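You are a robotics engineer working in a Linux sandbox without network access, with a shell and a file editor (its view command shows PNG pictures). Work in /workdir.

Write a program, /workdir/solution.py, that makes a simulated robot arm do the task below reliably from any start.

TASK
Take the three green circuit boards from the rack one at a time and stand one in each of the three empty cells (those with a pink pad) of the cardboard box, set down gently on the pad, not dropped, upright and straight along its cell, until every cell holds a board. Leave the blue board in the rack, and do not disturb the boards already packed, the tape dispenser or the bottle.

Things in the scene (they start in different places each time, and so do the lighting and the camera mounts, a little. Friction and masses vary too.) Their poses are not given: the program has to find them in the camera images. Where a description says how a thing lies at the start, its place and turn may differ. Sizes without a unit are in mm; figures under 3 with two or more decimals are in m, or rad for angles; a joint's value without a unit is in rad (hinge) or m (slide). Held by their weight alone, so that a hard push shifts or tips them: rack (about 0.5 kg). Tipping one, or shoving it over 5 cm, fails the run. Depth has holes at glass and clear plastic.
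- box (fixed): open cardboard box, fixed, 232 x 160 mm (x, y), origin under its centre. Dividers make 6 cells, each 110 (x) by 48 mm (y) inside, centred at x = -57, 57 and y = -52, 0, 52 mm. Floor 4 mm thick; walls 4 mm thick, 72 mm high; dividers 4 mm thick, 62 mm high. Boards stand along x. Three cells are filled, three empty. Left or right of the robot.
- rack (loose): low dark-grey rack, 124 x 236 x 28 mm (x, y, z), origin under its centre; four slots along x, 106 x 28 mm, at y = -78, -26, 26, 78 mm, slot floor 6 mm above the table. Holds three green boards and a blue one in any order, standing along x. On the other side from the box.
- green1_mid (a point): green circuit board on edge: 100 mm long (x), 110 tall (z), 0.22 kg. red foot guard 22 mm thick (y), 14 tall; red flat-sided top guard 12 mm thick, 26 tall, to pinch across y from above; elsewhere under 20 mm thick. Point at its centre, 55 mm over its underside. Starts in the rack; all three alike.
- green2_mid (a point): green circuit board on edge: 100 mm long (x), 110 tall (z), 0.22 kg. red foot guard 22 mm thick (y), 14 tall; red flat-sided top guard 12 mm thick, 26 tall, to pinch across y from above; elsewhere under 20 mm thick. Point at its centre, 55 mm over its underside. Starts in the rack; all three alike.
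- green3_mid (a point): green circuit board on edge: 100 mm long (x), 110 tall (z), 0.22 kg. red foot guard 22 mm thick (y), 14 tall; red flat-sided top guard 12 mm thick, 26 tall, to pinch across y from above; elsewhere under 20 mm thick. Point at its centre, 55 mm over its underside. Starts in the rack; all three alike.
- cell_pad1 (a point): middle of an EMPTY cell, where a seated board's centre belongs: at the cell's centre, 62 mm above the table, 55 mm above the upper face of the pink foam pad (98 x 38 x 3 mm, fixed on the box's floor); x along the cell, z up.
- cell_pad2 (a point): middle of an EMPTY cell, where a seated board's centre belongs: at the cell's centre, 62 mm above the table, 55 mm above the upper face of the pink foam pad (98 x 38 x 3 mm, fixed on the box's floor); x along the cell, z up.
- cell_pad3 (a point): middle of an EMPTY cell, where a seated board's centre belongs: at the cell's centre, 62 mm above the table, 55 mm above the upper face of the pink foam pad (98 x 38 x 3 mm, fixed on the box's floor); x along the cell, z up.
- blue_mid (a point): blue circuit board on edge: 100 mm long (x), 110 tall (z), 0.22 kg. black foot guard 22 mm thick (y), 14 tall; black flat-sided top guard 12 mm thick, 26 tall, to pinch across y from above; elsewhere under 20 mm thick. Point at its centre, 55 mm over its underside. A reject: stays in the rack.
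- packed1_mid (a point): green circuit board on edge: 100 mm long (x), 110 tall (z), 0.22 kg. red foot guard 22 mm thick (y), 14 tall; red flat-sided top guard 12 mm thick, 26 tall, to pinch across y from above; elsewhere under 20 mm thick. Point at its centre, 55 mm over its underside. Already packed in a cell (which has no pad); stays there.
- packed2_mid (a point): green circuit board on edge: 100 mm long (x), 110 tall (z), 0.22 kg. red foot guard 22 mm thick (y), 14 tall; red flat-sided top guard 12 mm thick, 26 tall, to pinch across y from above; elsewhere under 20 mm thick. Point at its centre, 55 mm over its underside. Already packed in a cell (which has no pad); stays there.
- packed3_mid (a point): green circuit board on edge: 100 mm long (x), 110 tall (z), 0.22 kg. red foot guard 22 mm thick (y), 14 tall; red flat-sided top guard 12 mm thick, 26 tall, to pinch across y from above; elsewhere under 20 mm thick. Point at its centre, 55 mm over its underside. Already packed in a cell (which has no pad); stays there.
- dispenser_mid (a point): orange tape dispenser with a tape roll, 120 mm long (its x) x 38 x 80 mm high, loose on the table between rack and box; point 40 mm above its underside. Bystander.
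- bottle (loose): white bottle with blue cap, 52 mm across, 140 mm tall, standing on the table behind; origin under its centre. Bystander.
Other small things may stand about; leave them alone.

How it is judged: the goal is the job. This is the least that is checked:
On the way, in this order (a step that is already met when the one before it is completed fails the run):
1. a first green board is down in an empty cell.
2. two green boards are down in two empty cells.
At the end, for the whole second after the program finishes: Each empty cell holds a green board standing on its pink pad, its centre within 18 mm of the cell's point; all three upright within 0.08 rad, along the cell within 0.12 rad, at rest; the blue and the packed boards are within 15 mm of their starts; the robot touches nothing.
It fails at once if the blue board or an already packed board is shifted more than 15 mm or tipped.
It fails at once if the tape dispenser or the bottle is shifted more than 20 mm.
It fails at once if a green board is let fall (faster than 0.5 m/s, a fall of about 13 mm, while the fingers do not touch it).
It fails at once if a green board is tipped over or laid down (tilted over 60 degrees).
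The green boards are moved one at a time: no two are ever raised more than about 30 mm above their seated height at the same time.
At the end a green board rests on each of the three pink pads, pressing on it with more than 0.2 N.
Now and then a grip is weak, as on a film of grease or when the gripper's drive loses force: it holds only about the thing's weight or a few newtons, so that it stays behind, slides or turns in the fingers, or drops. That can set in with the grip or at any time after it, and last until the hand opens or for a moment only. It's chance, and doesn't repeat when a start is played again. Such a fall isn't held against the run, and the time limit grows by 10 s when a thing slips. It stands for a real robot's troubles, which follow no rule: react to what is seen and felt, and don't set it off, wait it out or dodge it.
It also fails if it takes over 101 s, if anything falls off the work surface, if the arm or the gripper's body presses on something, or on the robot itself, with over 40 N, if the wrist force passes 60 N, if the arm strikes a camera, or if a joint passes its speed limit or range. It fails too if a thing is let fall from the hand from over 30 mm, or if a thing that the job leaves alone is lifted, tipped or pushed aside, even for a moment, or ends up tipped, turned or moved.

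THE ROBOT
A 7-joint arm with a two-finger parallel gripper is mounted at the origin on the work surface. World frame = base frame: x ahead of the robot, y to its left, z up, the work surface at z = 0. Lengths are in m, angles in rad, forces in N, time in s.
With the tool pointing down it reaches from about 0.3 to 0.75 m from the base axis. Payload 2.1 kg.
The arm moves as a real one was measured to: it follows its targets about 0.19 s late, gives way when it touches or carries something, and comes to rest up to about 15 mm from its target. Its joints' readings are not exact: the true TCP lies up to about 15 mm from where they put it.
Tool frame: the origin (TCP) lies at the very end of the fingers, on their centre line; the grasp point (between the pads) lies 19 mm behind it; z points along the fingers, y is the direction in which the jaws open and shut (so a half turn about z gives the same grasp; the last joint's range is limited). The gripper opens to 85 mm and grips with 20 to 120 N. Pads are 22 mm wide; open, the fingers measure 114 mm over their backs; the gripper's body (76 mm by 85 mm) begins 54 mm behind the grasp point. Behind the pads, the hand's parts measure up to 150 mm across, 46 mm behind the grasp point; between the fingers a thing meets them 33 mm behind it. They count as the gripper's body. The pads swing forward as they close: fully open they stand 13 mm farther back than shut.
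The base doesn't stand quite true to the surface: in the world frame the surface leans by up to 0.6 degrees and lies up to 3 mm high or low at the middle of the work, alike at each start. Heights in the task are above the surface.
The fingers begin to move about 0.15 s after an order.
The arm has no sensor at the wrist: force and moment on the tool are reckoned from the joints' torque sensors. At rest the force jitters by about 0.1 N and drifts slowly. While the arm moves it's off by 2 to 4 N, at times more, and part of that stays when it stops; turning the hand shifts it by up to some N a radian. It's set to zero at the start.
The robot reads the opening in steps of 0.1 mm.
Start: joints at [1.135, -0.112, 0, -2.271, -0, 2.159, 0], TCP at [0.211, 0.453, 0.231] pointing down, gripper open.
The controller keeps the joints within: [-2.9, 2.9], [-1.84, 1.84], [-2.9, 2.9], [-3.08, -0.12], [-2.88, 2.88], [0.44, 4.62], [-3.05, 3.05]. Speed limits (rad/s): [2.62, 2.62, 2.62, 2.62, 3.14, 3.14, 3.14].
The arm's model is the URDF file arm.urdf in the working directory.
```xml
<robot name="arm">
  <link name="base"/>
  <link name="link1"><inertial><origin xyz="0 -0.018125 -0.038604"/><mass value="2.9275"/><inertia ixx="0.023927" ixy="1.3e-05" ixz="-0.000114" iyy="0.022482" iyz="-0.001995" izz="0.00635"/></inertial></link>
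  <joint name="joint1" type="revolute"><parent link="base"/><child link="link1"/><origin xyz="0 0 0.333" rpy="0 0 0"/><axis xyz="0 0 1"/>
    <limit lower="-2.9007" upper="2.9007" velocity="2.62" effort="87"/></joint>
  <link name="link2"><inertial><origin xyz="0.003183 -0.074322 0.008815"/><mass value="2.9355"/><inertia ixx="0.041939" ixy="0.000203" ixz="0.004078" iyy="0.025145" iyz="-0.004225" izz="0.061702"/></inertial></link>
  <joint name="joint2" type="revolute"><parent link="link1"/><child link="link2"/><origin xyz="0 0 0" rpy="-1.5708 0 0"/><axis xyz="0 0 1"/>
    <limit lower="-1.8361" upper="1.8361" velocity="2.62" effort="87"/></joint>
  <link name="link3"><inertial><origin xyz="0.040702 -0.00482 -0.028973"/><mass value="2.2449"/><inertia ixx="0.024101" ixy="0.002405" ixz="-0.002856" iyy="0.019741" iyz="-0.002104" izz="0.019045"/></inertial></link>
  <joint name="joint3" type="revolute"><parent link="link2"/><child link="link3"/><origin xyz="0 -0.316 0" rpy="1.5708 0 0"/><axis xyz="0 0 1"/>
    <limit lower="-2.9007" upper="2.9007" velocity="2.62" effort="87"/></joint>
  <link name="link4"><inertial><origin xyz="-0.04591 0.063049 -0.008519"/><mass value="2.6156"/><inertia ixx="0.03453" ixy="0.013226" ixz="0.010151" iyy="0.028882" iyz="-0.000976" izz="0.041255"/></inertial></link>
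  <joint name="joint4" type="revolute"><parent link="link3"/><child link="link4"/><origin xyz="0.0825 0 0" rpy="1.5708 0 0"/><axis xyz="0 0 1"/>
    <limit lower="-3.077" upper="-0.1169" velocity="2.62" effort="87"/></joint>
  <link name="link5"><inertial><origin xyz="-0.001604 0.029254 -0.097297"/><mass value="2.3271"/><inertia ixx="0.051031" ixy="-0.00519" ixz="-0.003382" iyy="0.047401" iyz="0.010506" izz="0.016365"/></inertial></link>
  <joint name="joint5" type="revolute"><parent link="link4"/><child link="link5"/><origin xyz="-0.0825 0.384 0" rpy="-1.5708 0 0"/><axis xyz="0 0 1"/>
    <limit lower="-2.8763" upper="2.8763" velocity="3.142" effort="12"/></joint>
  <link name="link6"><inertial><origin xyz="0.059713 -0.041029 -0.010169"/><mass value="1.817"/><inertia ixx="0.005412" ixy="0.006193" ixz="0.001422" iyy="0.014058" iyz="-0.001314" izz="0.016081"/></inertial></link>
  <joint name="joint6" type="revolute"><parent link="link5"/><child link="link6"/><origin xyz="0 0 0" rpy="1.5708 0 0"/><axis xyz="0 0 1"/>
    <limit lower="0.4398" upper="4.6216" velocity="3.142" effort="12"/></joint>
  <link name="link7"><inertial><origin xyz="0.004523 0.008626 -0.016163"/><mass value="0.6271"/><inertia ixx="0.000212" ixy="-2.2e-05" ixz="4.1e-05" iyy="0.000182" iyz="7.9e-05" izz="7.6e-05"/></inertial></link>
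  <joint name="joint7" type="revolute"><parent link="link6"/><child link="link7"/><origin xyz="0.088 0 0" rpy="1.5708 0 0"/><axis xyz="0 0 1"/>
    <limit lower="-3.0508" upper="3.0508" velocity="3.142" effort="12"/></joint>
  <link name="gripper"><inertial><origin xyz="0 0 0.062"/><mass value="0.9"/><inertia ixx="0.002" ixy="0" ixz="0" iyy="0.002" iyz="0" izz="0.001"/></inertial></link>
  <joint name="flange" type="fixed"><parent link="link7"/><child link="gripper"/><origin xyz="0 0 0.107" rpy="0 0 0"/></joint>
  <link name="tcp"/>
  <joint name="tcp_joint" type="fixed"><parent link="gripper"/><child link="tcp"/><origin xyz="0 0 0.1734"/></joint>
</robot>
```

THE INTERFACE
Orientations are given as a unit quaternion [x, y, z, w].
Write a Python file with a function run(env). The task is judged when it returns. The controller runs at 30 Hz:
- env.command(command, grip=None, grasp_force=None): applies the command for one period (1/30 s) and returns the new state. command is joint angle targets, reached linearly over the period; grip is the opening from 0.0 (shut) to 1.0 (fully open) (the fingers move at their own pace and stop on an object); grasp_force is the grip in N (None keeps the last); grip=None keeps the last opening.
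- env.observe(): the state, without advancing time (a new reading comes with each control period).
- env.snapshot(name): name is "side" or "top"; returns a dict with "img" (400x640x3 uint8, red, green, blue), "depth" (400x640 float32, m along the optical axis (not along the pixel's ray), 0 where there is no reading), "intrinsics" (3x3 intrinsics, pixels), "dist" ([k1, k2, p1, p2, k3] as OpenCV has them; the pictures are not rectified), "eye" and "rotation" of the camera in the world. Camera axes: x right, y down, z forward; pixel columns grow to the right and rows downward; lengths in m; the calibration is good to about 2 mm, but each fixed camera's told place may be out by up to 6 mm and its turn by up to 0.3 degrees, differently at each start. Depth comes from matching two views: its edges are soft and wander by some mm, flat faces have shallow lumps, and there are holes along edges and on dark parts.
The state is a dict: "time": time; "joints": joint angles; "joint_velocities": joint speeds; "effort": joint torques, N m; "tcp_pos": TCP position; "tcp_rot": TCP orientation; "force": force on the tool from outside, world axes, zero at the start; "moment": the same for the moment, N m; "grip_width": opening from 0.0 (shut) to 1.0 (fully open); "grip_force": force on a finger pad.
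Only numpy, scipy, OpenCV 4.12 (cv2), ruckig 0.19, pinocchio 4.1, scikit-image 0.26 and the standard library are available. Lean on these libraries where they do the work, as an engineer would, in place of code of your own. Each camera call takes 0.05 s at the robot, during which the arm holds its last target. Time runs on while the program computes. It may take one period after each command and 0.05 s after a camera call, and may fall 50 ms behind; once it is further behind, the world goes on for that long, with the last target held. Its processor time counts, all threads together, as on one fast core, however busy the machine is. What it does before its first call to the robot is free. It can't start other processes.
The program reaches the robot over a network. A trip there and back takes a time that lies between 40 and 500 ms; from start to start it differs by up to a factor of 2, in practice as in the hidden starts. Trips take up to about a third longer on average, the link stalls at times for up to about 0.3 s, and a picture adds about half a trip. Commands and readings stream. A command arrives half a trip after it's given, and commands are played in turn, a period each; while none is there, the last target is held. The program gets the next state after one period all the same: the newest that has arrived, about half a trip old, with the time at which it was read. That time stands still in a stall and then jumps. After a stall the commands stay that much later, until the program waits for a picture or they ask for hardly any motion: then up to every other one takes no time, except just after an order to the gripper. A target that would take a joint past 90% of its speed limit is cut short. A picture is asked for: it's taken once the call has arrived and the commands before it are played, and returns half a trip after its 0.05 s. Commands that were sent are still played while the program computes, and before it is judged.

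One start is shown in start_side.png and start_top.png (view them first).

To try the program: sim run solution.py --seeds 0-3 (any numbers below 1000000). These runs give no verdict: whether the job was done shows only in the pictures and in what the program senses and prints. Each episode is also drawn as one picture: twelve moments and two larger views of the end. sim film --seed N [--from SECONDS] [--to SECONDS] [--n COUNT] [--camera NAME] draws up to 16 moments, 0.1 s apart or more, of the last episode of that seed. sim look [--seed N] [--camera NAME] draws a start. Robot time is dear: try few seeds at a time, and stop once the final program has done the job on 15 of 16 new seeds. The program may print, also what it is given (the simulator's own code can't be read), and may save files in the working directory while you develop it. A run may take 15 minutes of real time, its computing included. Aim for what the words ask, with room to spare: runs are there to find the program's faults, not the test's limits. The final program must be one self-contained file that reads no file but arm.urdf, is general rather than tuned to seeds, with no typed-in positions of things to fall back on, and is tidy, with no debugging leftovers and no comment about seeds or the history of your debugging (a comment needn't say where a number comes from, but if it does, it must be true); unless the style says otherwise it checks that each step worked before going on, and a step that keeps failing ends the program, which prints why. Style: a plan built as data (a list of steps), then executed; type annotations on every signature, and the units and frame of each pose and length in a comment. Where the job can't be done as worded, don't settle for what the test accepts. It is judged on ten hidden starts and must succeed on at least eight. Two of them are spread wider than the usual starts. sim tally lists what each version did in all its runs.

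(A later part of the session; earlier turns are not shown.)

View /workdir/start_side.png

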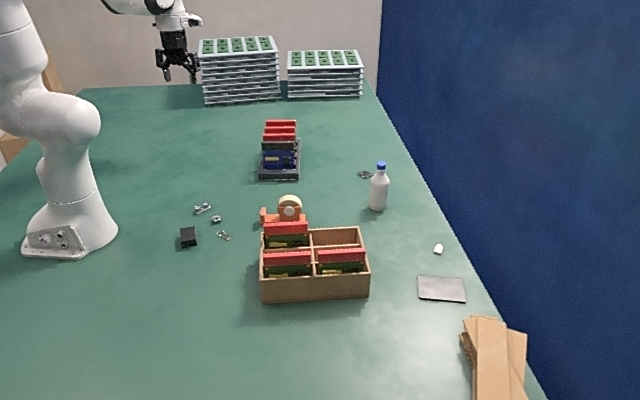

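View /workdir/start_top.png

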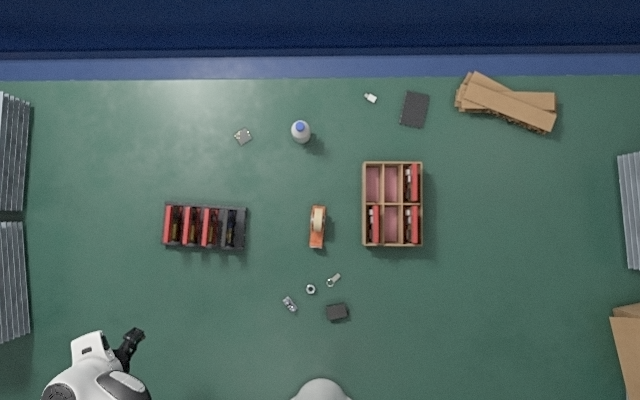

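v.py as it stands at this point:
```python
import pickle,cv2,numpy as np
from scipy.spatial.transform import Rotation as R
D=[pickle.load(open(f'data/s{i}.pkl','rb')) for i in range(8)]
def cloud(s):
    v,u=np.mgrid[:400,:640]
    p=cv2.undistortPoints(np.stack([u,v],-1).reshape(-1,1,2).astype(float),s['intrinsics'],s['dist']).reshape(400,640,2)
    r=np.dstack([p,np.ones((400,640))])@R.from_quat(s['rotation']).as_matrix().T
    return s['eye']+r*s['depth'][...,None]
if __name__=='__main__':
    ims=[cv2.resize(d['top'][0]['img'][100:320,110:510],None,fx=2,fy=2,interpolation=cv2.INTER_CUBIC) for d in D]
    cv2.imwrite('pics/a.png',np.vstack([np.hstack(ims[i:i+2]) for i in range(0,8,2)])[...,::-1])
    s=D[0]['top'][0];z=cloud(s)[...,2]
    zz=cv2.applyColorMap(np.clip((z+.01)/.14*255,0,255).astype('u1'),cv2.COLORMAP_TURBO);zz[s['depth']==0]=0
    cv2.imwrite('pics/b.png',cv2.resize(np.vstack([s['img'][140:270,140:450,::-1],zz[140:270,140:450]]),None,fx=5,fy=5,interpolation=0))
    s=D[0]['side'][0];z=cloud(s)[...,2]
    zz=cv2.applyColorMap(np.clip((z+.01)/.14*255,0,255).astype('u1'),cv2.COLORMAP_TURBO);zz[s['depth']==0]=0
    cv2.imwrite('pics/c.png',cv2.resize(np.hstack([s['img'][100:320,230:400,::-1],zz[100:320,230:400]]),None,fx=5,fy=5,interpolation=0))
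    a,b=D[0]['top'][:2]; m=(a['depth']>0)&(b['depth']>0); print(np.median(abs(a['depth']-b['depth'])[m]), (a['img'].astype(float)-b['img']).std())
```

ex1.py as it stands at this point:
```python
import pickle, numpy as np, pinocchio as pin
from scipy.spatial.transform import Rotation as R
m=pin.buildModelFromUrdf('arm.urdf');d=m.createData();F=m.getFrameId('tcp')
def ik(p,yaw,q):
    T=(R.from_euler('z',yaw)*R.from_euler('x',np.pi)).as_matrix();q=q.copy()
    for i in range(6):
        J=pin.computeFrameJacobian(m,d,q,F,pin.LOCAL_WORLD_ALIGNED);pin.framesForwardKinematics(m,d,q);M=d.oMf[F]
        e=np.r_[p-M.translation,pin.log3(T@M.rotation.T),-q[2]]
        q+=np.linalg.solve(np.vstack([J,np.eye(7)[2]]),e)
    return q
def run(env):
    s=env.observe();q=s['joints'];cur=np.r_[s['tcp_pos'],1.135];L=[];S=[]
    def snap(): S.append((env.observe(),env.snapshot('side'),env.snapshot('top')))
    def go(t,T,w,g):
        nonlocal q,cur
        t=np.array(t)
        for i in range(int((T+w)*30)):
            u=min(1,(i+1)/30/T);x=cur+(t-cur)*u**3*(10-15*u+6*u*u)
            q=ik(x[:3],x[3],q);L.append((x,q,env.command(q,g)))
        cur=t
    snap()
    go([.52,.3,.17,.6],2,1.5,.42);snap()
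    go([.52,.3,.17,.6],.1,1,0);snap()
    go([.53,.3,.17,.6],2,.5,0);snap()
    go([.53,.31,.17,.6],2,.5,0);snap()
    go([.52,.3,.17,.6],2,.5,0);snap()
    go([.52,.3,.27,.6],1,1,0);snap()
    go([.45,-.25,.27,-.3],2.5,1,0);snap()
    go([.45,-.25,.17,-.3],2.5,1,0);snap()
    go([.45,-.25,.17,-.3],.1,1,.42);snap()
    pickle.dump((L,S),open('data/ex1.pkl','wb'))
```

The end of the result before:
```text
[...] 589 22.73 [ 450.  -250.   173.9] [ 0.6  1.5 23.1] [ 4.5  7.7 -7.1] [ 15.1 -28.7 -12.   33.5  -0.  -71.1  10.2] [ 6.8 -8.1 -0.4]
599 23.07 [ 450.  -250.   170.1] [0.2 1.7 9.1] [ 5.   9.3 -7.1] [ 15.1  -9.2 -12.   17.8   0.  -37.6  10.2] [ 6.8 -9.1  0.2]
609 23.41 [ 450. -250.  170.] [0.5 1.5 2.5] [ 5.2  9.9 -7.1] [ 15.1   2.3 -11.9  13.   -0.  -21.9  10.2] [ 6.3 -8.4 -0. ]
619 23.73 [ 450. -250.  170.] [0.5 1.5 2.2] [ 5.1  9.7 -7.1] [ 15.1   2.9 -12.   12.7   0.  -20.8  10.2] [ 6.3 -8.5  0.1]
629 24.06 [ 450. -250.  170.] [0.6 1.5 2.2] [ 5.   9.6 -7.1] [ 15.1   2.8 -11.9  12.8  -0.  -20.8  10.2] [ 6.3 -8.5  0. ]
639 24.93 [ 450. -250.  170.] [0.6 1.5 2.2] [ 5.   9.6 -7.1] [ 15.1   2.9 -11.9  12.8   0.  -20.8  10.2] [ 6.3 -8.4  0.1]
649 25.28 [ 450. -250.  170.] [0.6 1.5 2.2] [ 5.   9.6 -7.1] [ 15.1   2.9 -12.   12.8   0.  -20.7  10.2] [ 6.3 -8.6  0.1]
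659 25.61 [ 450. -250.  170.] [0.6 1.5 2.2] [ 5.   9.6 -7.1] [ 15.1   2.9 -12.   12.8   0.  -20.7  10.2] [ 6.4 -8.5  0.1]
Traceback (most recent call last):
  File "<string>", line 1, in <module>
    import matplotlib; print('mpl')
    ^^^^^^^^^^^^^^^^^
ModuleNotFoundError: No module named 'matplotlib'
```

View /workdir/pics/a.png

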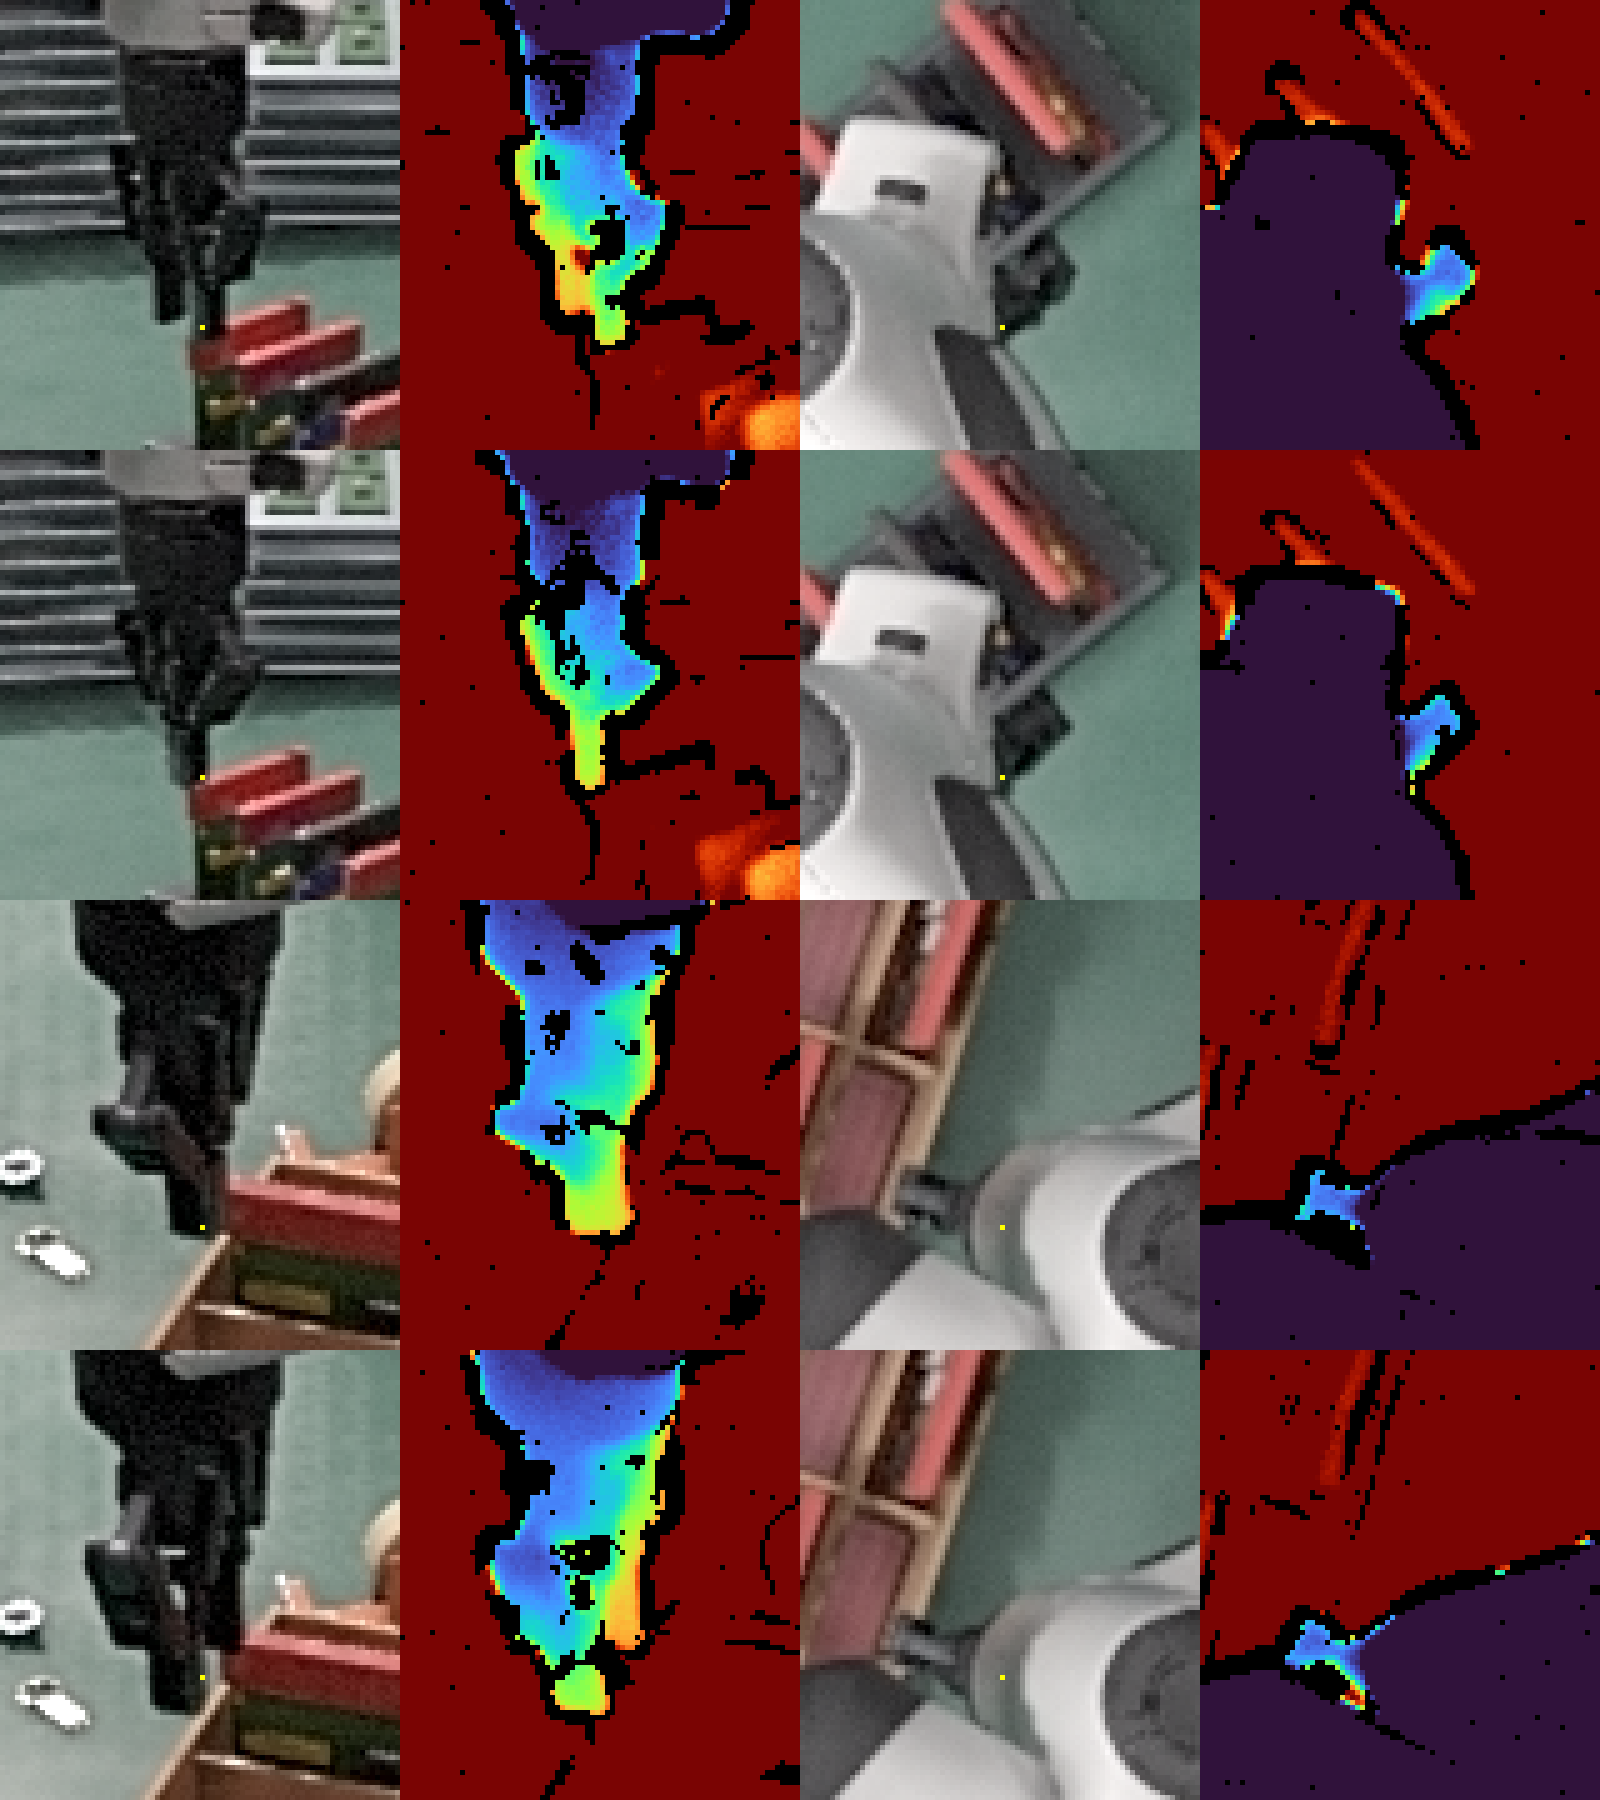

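```bash
cd /workdir; cat > id.py <<'E'
from v import *
import pinocchio as pin
from ex1 import m,d,F
from scipy.optimize import least_squares
np.set_printoptions(precision=2,suppress=True,linewidth=200)
L,S=pickle.load(open('data/ex1.pkl','rb'))
qc=np.array([l[1] for l in L]);q=np.array([l[2]['joints'] for l in L]);v=np.array([l[2]['joint_velocities'] for l in L])
J=np.array([pin.computeFrameJacobian(m,d,x,F,pin.LOCAL_WORLD_ALIGNED).copy() for x in q])
for kx in(400,750):
  print(kx)
  K=np.diag([40,30,50,25,35,25,10])+np.einsum('nki,k,nkj->nij',J,np.array([kx]*3+[15]*3),J)
  for i in (66,72,90,180,200,210,250,265,280,345,358,402,419,508,519,600,605,620):
    print(i,K[i]@(qc[i-4]-q[i]),(q[i+2]-q[i-2])*7.5e3)
for dd in D:
  for c in('top','side'):
    s=dd[c][0];P=cloud(s)[s['depth']>0];P=P[(P[:,0]>.25)&(P[:,0]<.8)&(abs(P[:,1])<.55)];k=abs(P[:,2])<.025
    A=np.c_[P[:,0]-.5,P[:,1],np.ones(len(P))]
    for t in(.012,.008,.008):
        w=np.linalg.lstsq(A[k],P[k,2])[0];r=P[:,2]-A@w;k=abs(r)<t
    print(c,w*1e3,r[k].std()*1e3,end=' | ')
  print()
E
python id.py
```

```text
400
66 [ 0.22 -0.26  0.8   1.92  0.09  0.41 -0.05] [-3.57 46.73  0.22 52.86 -0.24  0.12  0.32]
72 [ 0.22 -0.16  0.8   1.48  0.09  0.22 -0.05] [-0.36  0.65 -0.08  8.08 -0.26 -0.05  0.17]
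90 [ 0.22 -0.09  0.8   1.38  0.1   0.17 -0.05] [-0.2  -0.16  0.02 -0.01 -0.15 -0.15  0.03]
180 [-0.56  0.2   0.17  1.7  -0.1   0.01 -0.14] [-8.8  25.18 -0.01 32.45  0.12 -0.13  0.12]
200 [-0.34  0.16  0.36  1.23 -0.08 -0.32 -0.2 ] [-0.8   5.88  0.2   7.62 -0.06 -0.29 -0.15]
210 [-0.33  0.16  0.37  1.17 -0.08 -0.35 -0.2 ] [ 0.15 -0.05 -0.26  0.06 -0.14 -0.23 -0.1 ]
250 [ 1.18  0.23  1.51  1.43  0.25 -0.39 -0.1 ] [ 0.26 10.02  7.49 13.43 -0.23  0.11  0.05]
265 [ 1.34  0.25  1.28  1.24  0.28 -0.56  0.01] [-0.04  9.24  5.32 12.04  0.06  0.23  0.05]
280 [ 1.15  0.22  1.05  1.04  0.25 -0.66  0.04] [ 0.26  0.84 -0.02  1.55  0.03 -0.32 -0.37]
345 [ 0.03 -0.93  0.14 -1.57  0.01 -1.18 -0.02] [ 0.01 -0.1  -0.11 -6.76  0.23 -0.13 -0.  ]
358 [ 0.02 -1.08  0.13 -1.42  0.01 -1.12 -0.02] [ 0.09  0.03  0.09 -0.21 -0.25  0.21  0.09]
402 [ 0.02 -0.43  0.13  0.14  0.01 -1.05 -0.02] [  0.15   0.04  -0.24   0.24  -0.01 -12.53   0.08]
419 [ 0.01 -0.48  0.12  0.22  0.01 -0.98 -0.02] [ 0.14  0.08 -0.25  0.01  0.07  0.07 -0.06]
508 [-0.74 -0.31  0.51  1.81 -0.18  0.78 -0.22] [-0.04 15.1   5.67 15.19 -0.   -0.1   0.14]
519 [-0.85 -0.25  0.36  1.68 -0.21  0.72 -0.21] [ 0.12  0.09 -0.17  0.2   0.11  0.21  0.01]
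600 [-0.82  1.47  0.38 -1.35 -0.17  0.83 -0.21] [  0.01  57.09   0.   -27.3    0.05  79.77  -0.01]
605 [-0.83  0.58  0.38 -0.73 -0.17  0.72 -0.21] [ -0.05  28.2    0.17 -11.15  -0.08  38.49   0.1 ]
620 [-0.81  0.19  0.39 -0.49 -0.16  0.63 -0.21] [-0.43  0.17  0.22  0.06 -0.28 -0.09  0.04]
750
66 [ 0.55 -0.89  1.13  3.07  0.18  1.03 -0.05] [-3.57 46.73  0.22 52.86 -0.24  0.12  0.32]
72 [ 0.55 -0.65  1.13  2.35  0.19  0.68 -0.05] [-0.36  0.65 -0.08  8.08 -0.26 -0.05  0.17]
90 [ 0.55 -0.52  1.14  2.18  0.19  0.61 -0.05] [-0.2  -0.16  0.02 -0.01 -0.15 -0.15  0.03]
180 [-0.78 -0.22 -0.06  2.62 -0.16  0.54 -0.14] [-8.8  25.18 -0.01 32.45  0.12 -0.13  0.12]
200 [-0.45 -0.22  0.25  1.87 -0.11  0.02 -0.2 ] [-0.8   5.88  0.2   7.62 -0.06 -0.29 -0.15]
210 [-0.43 -0.21  0.26  1.78 -0.11 -0.03 -0.2 ] [ 0.15 -0.05 -0.26  0.06 -0.14 -0.23 -0.1 ]
250 [ 2.1  -0.19  2.47  2.17  0.5   0.01 -0.1 ] [ 0.26 10.02  7.49 13.43 -0.23  0.11  0.05]
265 [ 2.3  -0.13  2.27  1.86  0.54 -0.24  0.01] [-0.04  9.24  5.32 12.04  0.06  0.23  0.05]
280 [ 1.98 -0.14  1.9   1.54  0.47 -0.42  0.04] [ 0.26  0.84 -0.02  1.55  0.03 -0.32 -0.37]
345 [ 0.08 -1.22  0.19 -2.35  0.02 -1.91 -0.02] [ 0.01 -0.1  -0.11 -6.76  0.23 -0.13 -0.  ]
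358 [ 0.06 -1.47  0.17 -2.1   0.02 -1.81 -0.02] [ 0.09  0.03  0.09 -0.21 -0.25  0.21  0.09]
402 [ 0.06 -0.98  0.17  0.23  0.03 -1.26 -0.02] [  0.15   0.04  -0.24   0.24  -0.01 -12.53   0.08]
419 [ 0.05 -1.05  0.16  0.35  0.02 -1.16 -0.02] [ 0.14  0.08 -0.25  0.01  0.07  0.07 -0.06]
508 [-0.97 -0.82  0.29  2.95 -0.28  1.42 -0.22] [-0.04 15.1   5.67 15.19 -0.   -0.1   0.14]
519 [-1.16 -0.71  0.06  2.72 -0.34  1.31 -0.21] [ 0.12  0.09 -0.17  0.2   0.11  0.21  0.01]
600 [-1.11  2.74  0.09 -2.32 -0.26  0.69 -0.21] [  0.01  57.09   0.   -27.3    0.05  79.77  -0.01]
605 [-1.11  1.23  0.09 -1.21 -0.25  0.66 -0.21] [ -0.05  28.2    0.17 -11.15  -0.08  38.49   0.1 ]
620 [-1.09  0.58  0.1  -0.78 -0.25  0.59 -0.21] [-0.43  0.17  0.22  0.06 -0.28 -0.09  0.04]
top [0.64 7.88 2.24] 3.2636600017556345 | side [-2.27  9.5   1.95] 1.9787771179059135 | 
top [ 0.87 12.11  3.8 ] 3.326247018608443 | side [-1.13  6.13  1.31] 1.9733947239176344 | 
top [4.43 7.64 7.43] 3.3228571069234993 | side [7.52 9.47 1.72] 2.080554156680614 | 
top [0.63 3.32 6.03] 3.334472846275416 | side [ 2.48  1.96 -4.45] 2.051700295845581 | 
top [-0.44  6.79 -1.73] 3.3249192006253776 | side [-1.5   9.39  1.45] 2.099320534295831 | 
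top [1.13 7.21 5.4 ] 3.319713631097184 | side [3.24 9.9  6.01] 2.0624802781282163 | 
top [2.12 2.07 6.99] 3.2772891016249828 | side [4.95 6.18 0.77] 2.0692860777383317 | 
top [ 5.15  5.84 -1.03] 3.309130441692353 | side [0.99 6.68 5.72] 2.015960081787484 |
```

```bash
cd /workdir; sed '/^def run/,$d' ex1.py > ex2.py; cat >> ex2.py <<'E'
def run(env):
    s=env.observe();q0=s['joints'];L=[]
    q1=ik(np.array([.52,.2,.33]),0.3,ik(np.array([.4,.3,.3]),.7,q0))
    w=2*np.pi/np.array([5.3,4.1,6.7,4.7,7.3,5.9,3.7]);A=np.array([.06,.05,.06,.08,.08,.08,.06])
    for i in range(660):
        t=i/30;u=min(1,t/2);u=u**3*(10-15*u+6*u*u)
        q=q0+(q1-q0)*u+u*A*np.sin(w*t);L.append((t,q,env.command(q)))
    pickle.dump(L,open('data/ex2_%d.pkl'%(abs(q0[2])*1e9%1000),'wb'))
E
sim run ex2.py --seeds 1-2
cat > id.py <<'E'
from v import *
import pinocchio as pin,glob
from ex1 import m,d,F
from scipy.optimize import least_squares
from scipy.signal import savgol_filter
np.set_printoptions(precision=2,suppress=True,linewidth=200)
for f in glob.glob('data/ex2_*'):
  L=pickle.load(open(f,'rb'))
  tc=np.array([l[0] for l in L]);ts=np.array([l[2]['time'] for l in L]); print((ts-tc)[::25])
  qc=np.array([l[1] for l in L]);q=np.array([l[2]['joints'] for l in L]);v=np.array([l[2]['joint_velocities'] for l in L])
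  J=np.array([pin.computeFrameJacobian(m,d,x,F,pin.LOCAL_WORLD_ALIGNED).copy() for x in q])
  A=np.einsum('nki,nkj->nij',J[:,:3],J[:,:3]);B=np.einsum('nki,nkj->nij',J[:,3:],J[:,3:])
  ok=(abs(v)>.012)&(ts>3)[:,None]
  kn=np.linspace(3,22,20)
  def res(p):
    dl=np.interp(ts,kn,p[25:]);c=np.stack([np.interp(ts-dl,tc,qc[:,j]) for j in range(7)],1)
    K=np.diag([40,30,50,25,35,25,10])+p[0]*A+p[1]*B;Dm=np.diag(p[4:11])+p[2]*A+p[3]*B
    return (np.einsum('nij,nj->ni',K,c-q)-np.einsum('nij,nj->ni',Dm,v)-p[11:18]*np.sign(v)-p[18:25])[ok]
  r=least_squares(res,np.r_[400,15,37,2,4,6,5,5,3,2,1,np.ones(7),np.zeros(7),np.ones(20)*.1],loss='soft_l1',f_scale=.05,x_scale='jac')
  p=r.x;print(p[:4],p[4:11],'\nf',p[11:18],'b',p[18:25],'\n',p[25:],r.fun.std())
E
python id.py
```

```text
seed 1: ran (23.42 s)
  peaks (forces smoothed over 0.04 s; joint_speed as a share of its limit): {'wrist_N': 0.95, 'joint_speed': 0.25}
seed 2: ran (23.48 s)
  peaks (forces smoothed over 0.04 s; joint_speed as a share of its limit): {'wrist_N': 0.93, 'joint_speed': 0.25}
seed 1 drawn, picture: /workdir/pics/film_11_1.png
seed 2 drawn, picture: /workdir/pics/film_11_2.png
2 run
[ 0.   -0.01 -0.01 -0.01 -0.01 -0.02 -0.02 -0.01 -0.02 -0.01 -0.01 -0.01 -0.02 -0.01 -0.02 -0.01 -0.01  0.   -0.02 -0.02 -0.01 -0.01 -0.01  0.   -0.01 -0.01 -0.02]
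[ 53.97   5.63 -12.27  -0.03] [3.05 7.31 2.81 5.47 2.95 0.43 0.52] 
f [0.53 0.36 0.54 0.46 0.92 0.57 0.25] b [ 0.04 -0.33  0.12 -0.02 -0.05 -0.09  0.03] 
 [0.37 0.37 0.41 0.38 0.38 0.38 0.39 0.38 0.36 0.37 0.34 0.4  0.36 0.4  0.38 0.39 0.41 0.41 0.4  0.38] 0.11427484292259497
[ 0.   -0.03 -0.02 -0.04 -0.03 -0.02 -0.03 -0.04 -0.03 -0.03 -0.03 -0.05 -0.03 -0.03 -0.02 -0.03 -0.02 -0.02 -0.03 -0.05 -0.02 -0.02 -0.03 -0.02 -0.02 -0.03 -0.02]
[ 54.56   5.67 -11.7   -0.01] [2.88 6.79 3.02 5.57 3.   0.65 0.57] 
f [0.55 0.4  0.55 0.45 0.94 0.56 0.26] b [ 0.03 -0.34  0.12 -0.02 -0.05 -0.09  0.03] 
 [0.3  0.29 0.34 0.3  0.3  0.3  0.31 0.3  0.28 0.29 0.26 0.32 0.27 0.32 0.29 0.32 0.34 0.33 0.33 0.31] 0.11414963985759315
```

```bash
cd /workdir; cat > id.py <<'E'
from v import *
import pinocchio as pin,glob
from ex1 import m,d,F
from scipy.optimize import least_squares
np.set_printoptions(precision=3,suppress=True,linewidth=200)
sets=[]
for f in sorted(glob.glob('data/ex2_*'))[:1]+['data/ex1.pkl']:
  L=pickle.load(open(f,'rb'))
  if 'ex1' in f: L=L[0][:420]
  tc=np.arange(len(L))/30;ts=np.array([l[2]['time'] for l in L])
  if 'ex1' in f:
    from scipy.ndimage import median_filter
    ts=ts-median_filter(ts-tc,21,mode='nearest')
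  qc=np.array([l[1] for l in L]);q=np.array([l[2]['joints'] for l in L]);q=np.stack([np.interp(tc,ts,q[:,j]) for j in range(7)],1)
  J=np.array([pin.computeFrameJacobian(m,d,x,F,pin.LOCAL_WORLD_ALIGNED).copy() for x in q]);M=np.array([pin.crba(m,d,x).copy() for x in q])
  sets.append((tc,qc,q,np.einsum('nki,nkj->nij',J[:,:3],J[:,:3]),np.einsum('nki,nkj->nij',J[:,3:],J[:,3:]),M+.1*np.eye(7)))
def sim(P):
  out=[];h=1/60;I=np.eye(7)
  for n,(tc,qc,q,A,B,M) in enumerate(sets):
    x=np.tile(q[0],(len(P),1));v=x*0;r=[]
    tt=np.arange(2*len(tc))*h+h
    C=np.array([[np.interp(tt-p[25+n],tc,qc[:,j]) for j in range(7)] for p in P])
    for i in range(len(tc)):
      r.append((x-q[i])*(1 if i>70 else .1))
      K=np.diag([40,30,50,25,35,25,10])+P[:,0,None,None]*A[i]+P[:,1,None,None]*B[i];Dm=P[:,4:11,None]*I+P[:,2,None,None]*A[i]+P[:,3,None,None]*B[i]
      H=M[i]/h+Dm+h*K
      for s in(0,1):
        b=v@M[i]/h+np.einsum('nij,nj->ni',K,C[:,:,2*i+s]-x)-P[:,18:25]
        for it in range(6):
          for j in range(7):
            g=b[:,j]-(H[:,j]*v).sum(1)+H[:,j,j]*v[:,j]
            v[:,j]=(g-np.clip(g,-P[:,11+j],P[:,11+j]))/H[:,j,j]
        x=x+h*v
    out.append(np.stack(r,1).reshape(len(P),-1))
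  return np.hstack(out)*1e3
p0=np.r_[400,15,37,2,4,6,5,5,3,2,1,1.2,.6,1.1,1.3,1,.8,.3,np.zeros(7),.1,.1];sc=np.maximum(abs(p0),.1)*.01
def jac(p):
  r=sim(np.vstack([p,p+np.diag(sc)]));return ((r[1:]-r[0])/sc[:,None]).T
r=least_squares(lambda p:sim(p[None])[0],p0,jac,x_scale=sc*10,max_nfev=25,loss='soft_l1')
p=r.x;print(p[:4],p[4:11],'\nf',p[11:18],'b',p[18:25],'\n',p[25:]);e=r.fun.reshape(-1,7);print(e[:660].std(0),e[660:].std(0));np.save('data/arm.npy',p)
E
time python id.py
```

```text
[193.259  10.896  21.587   1.732] [6.048 8.317 7.036 5.424 3.738 2.34  1.499] 
f [0.675 0.73  0.567 0.747 1.157 0.672 0.326] b [ 0.021 -0.213  0.018 -0.088 -0.022 -0.172  0.028] 
 [0.265 0.158]
[2.359 2.423 2.379 1.839 1.517 0.692 1.531] [0.889 1.385 0.756 1.246 0.012 0.831 0.151]

real	0m46.047s
user	0m52.451s
sys	0m0.605s
```

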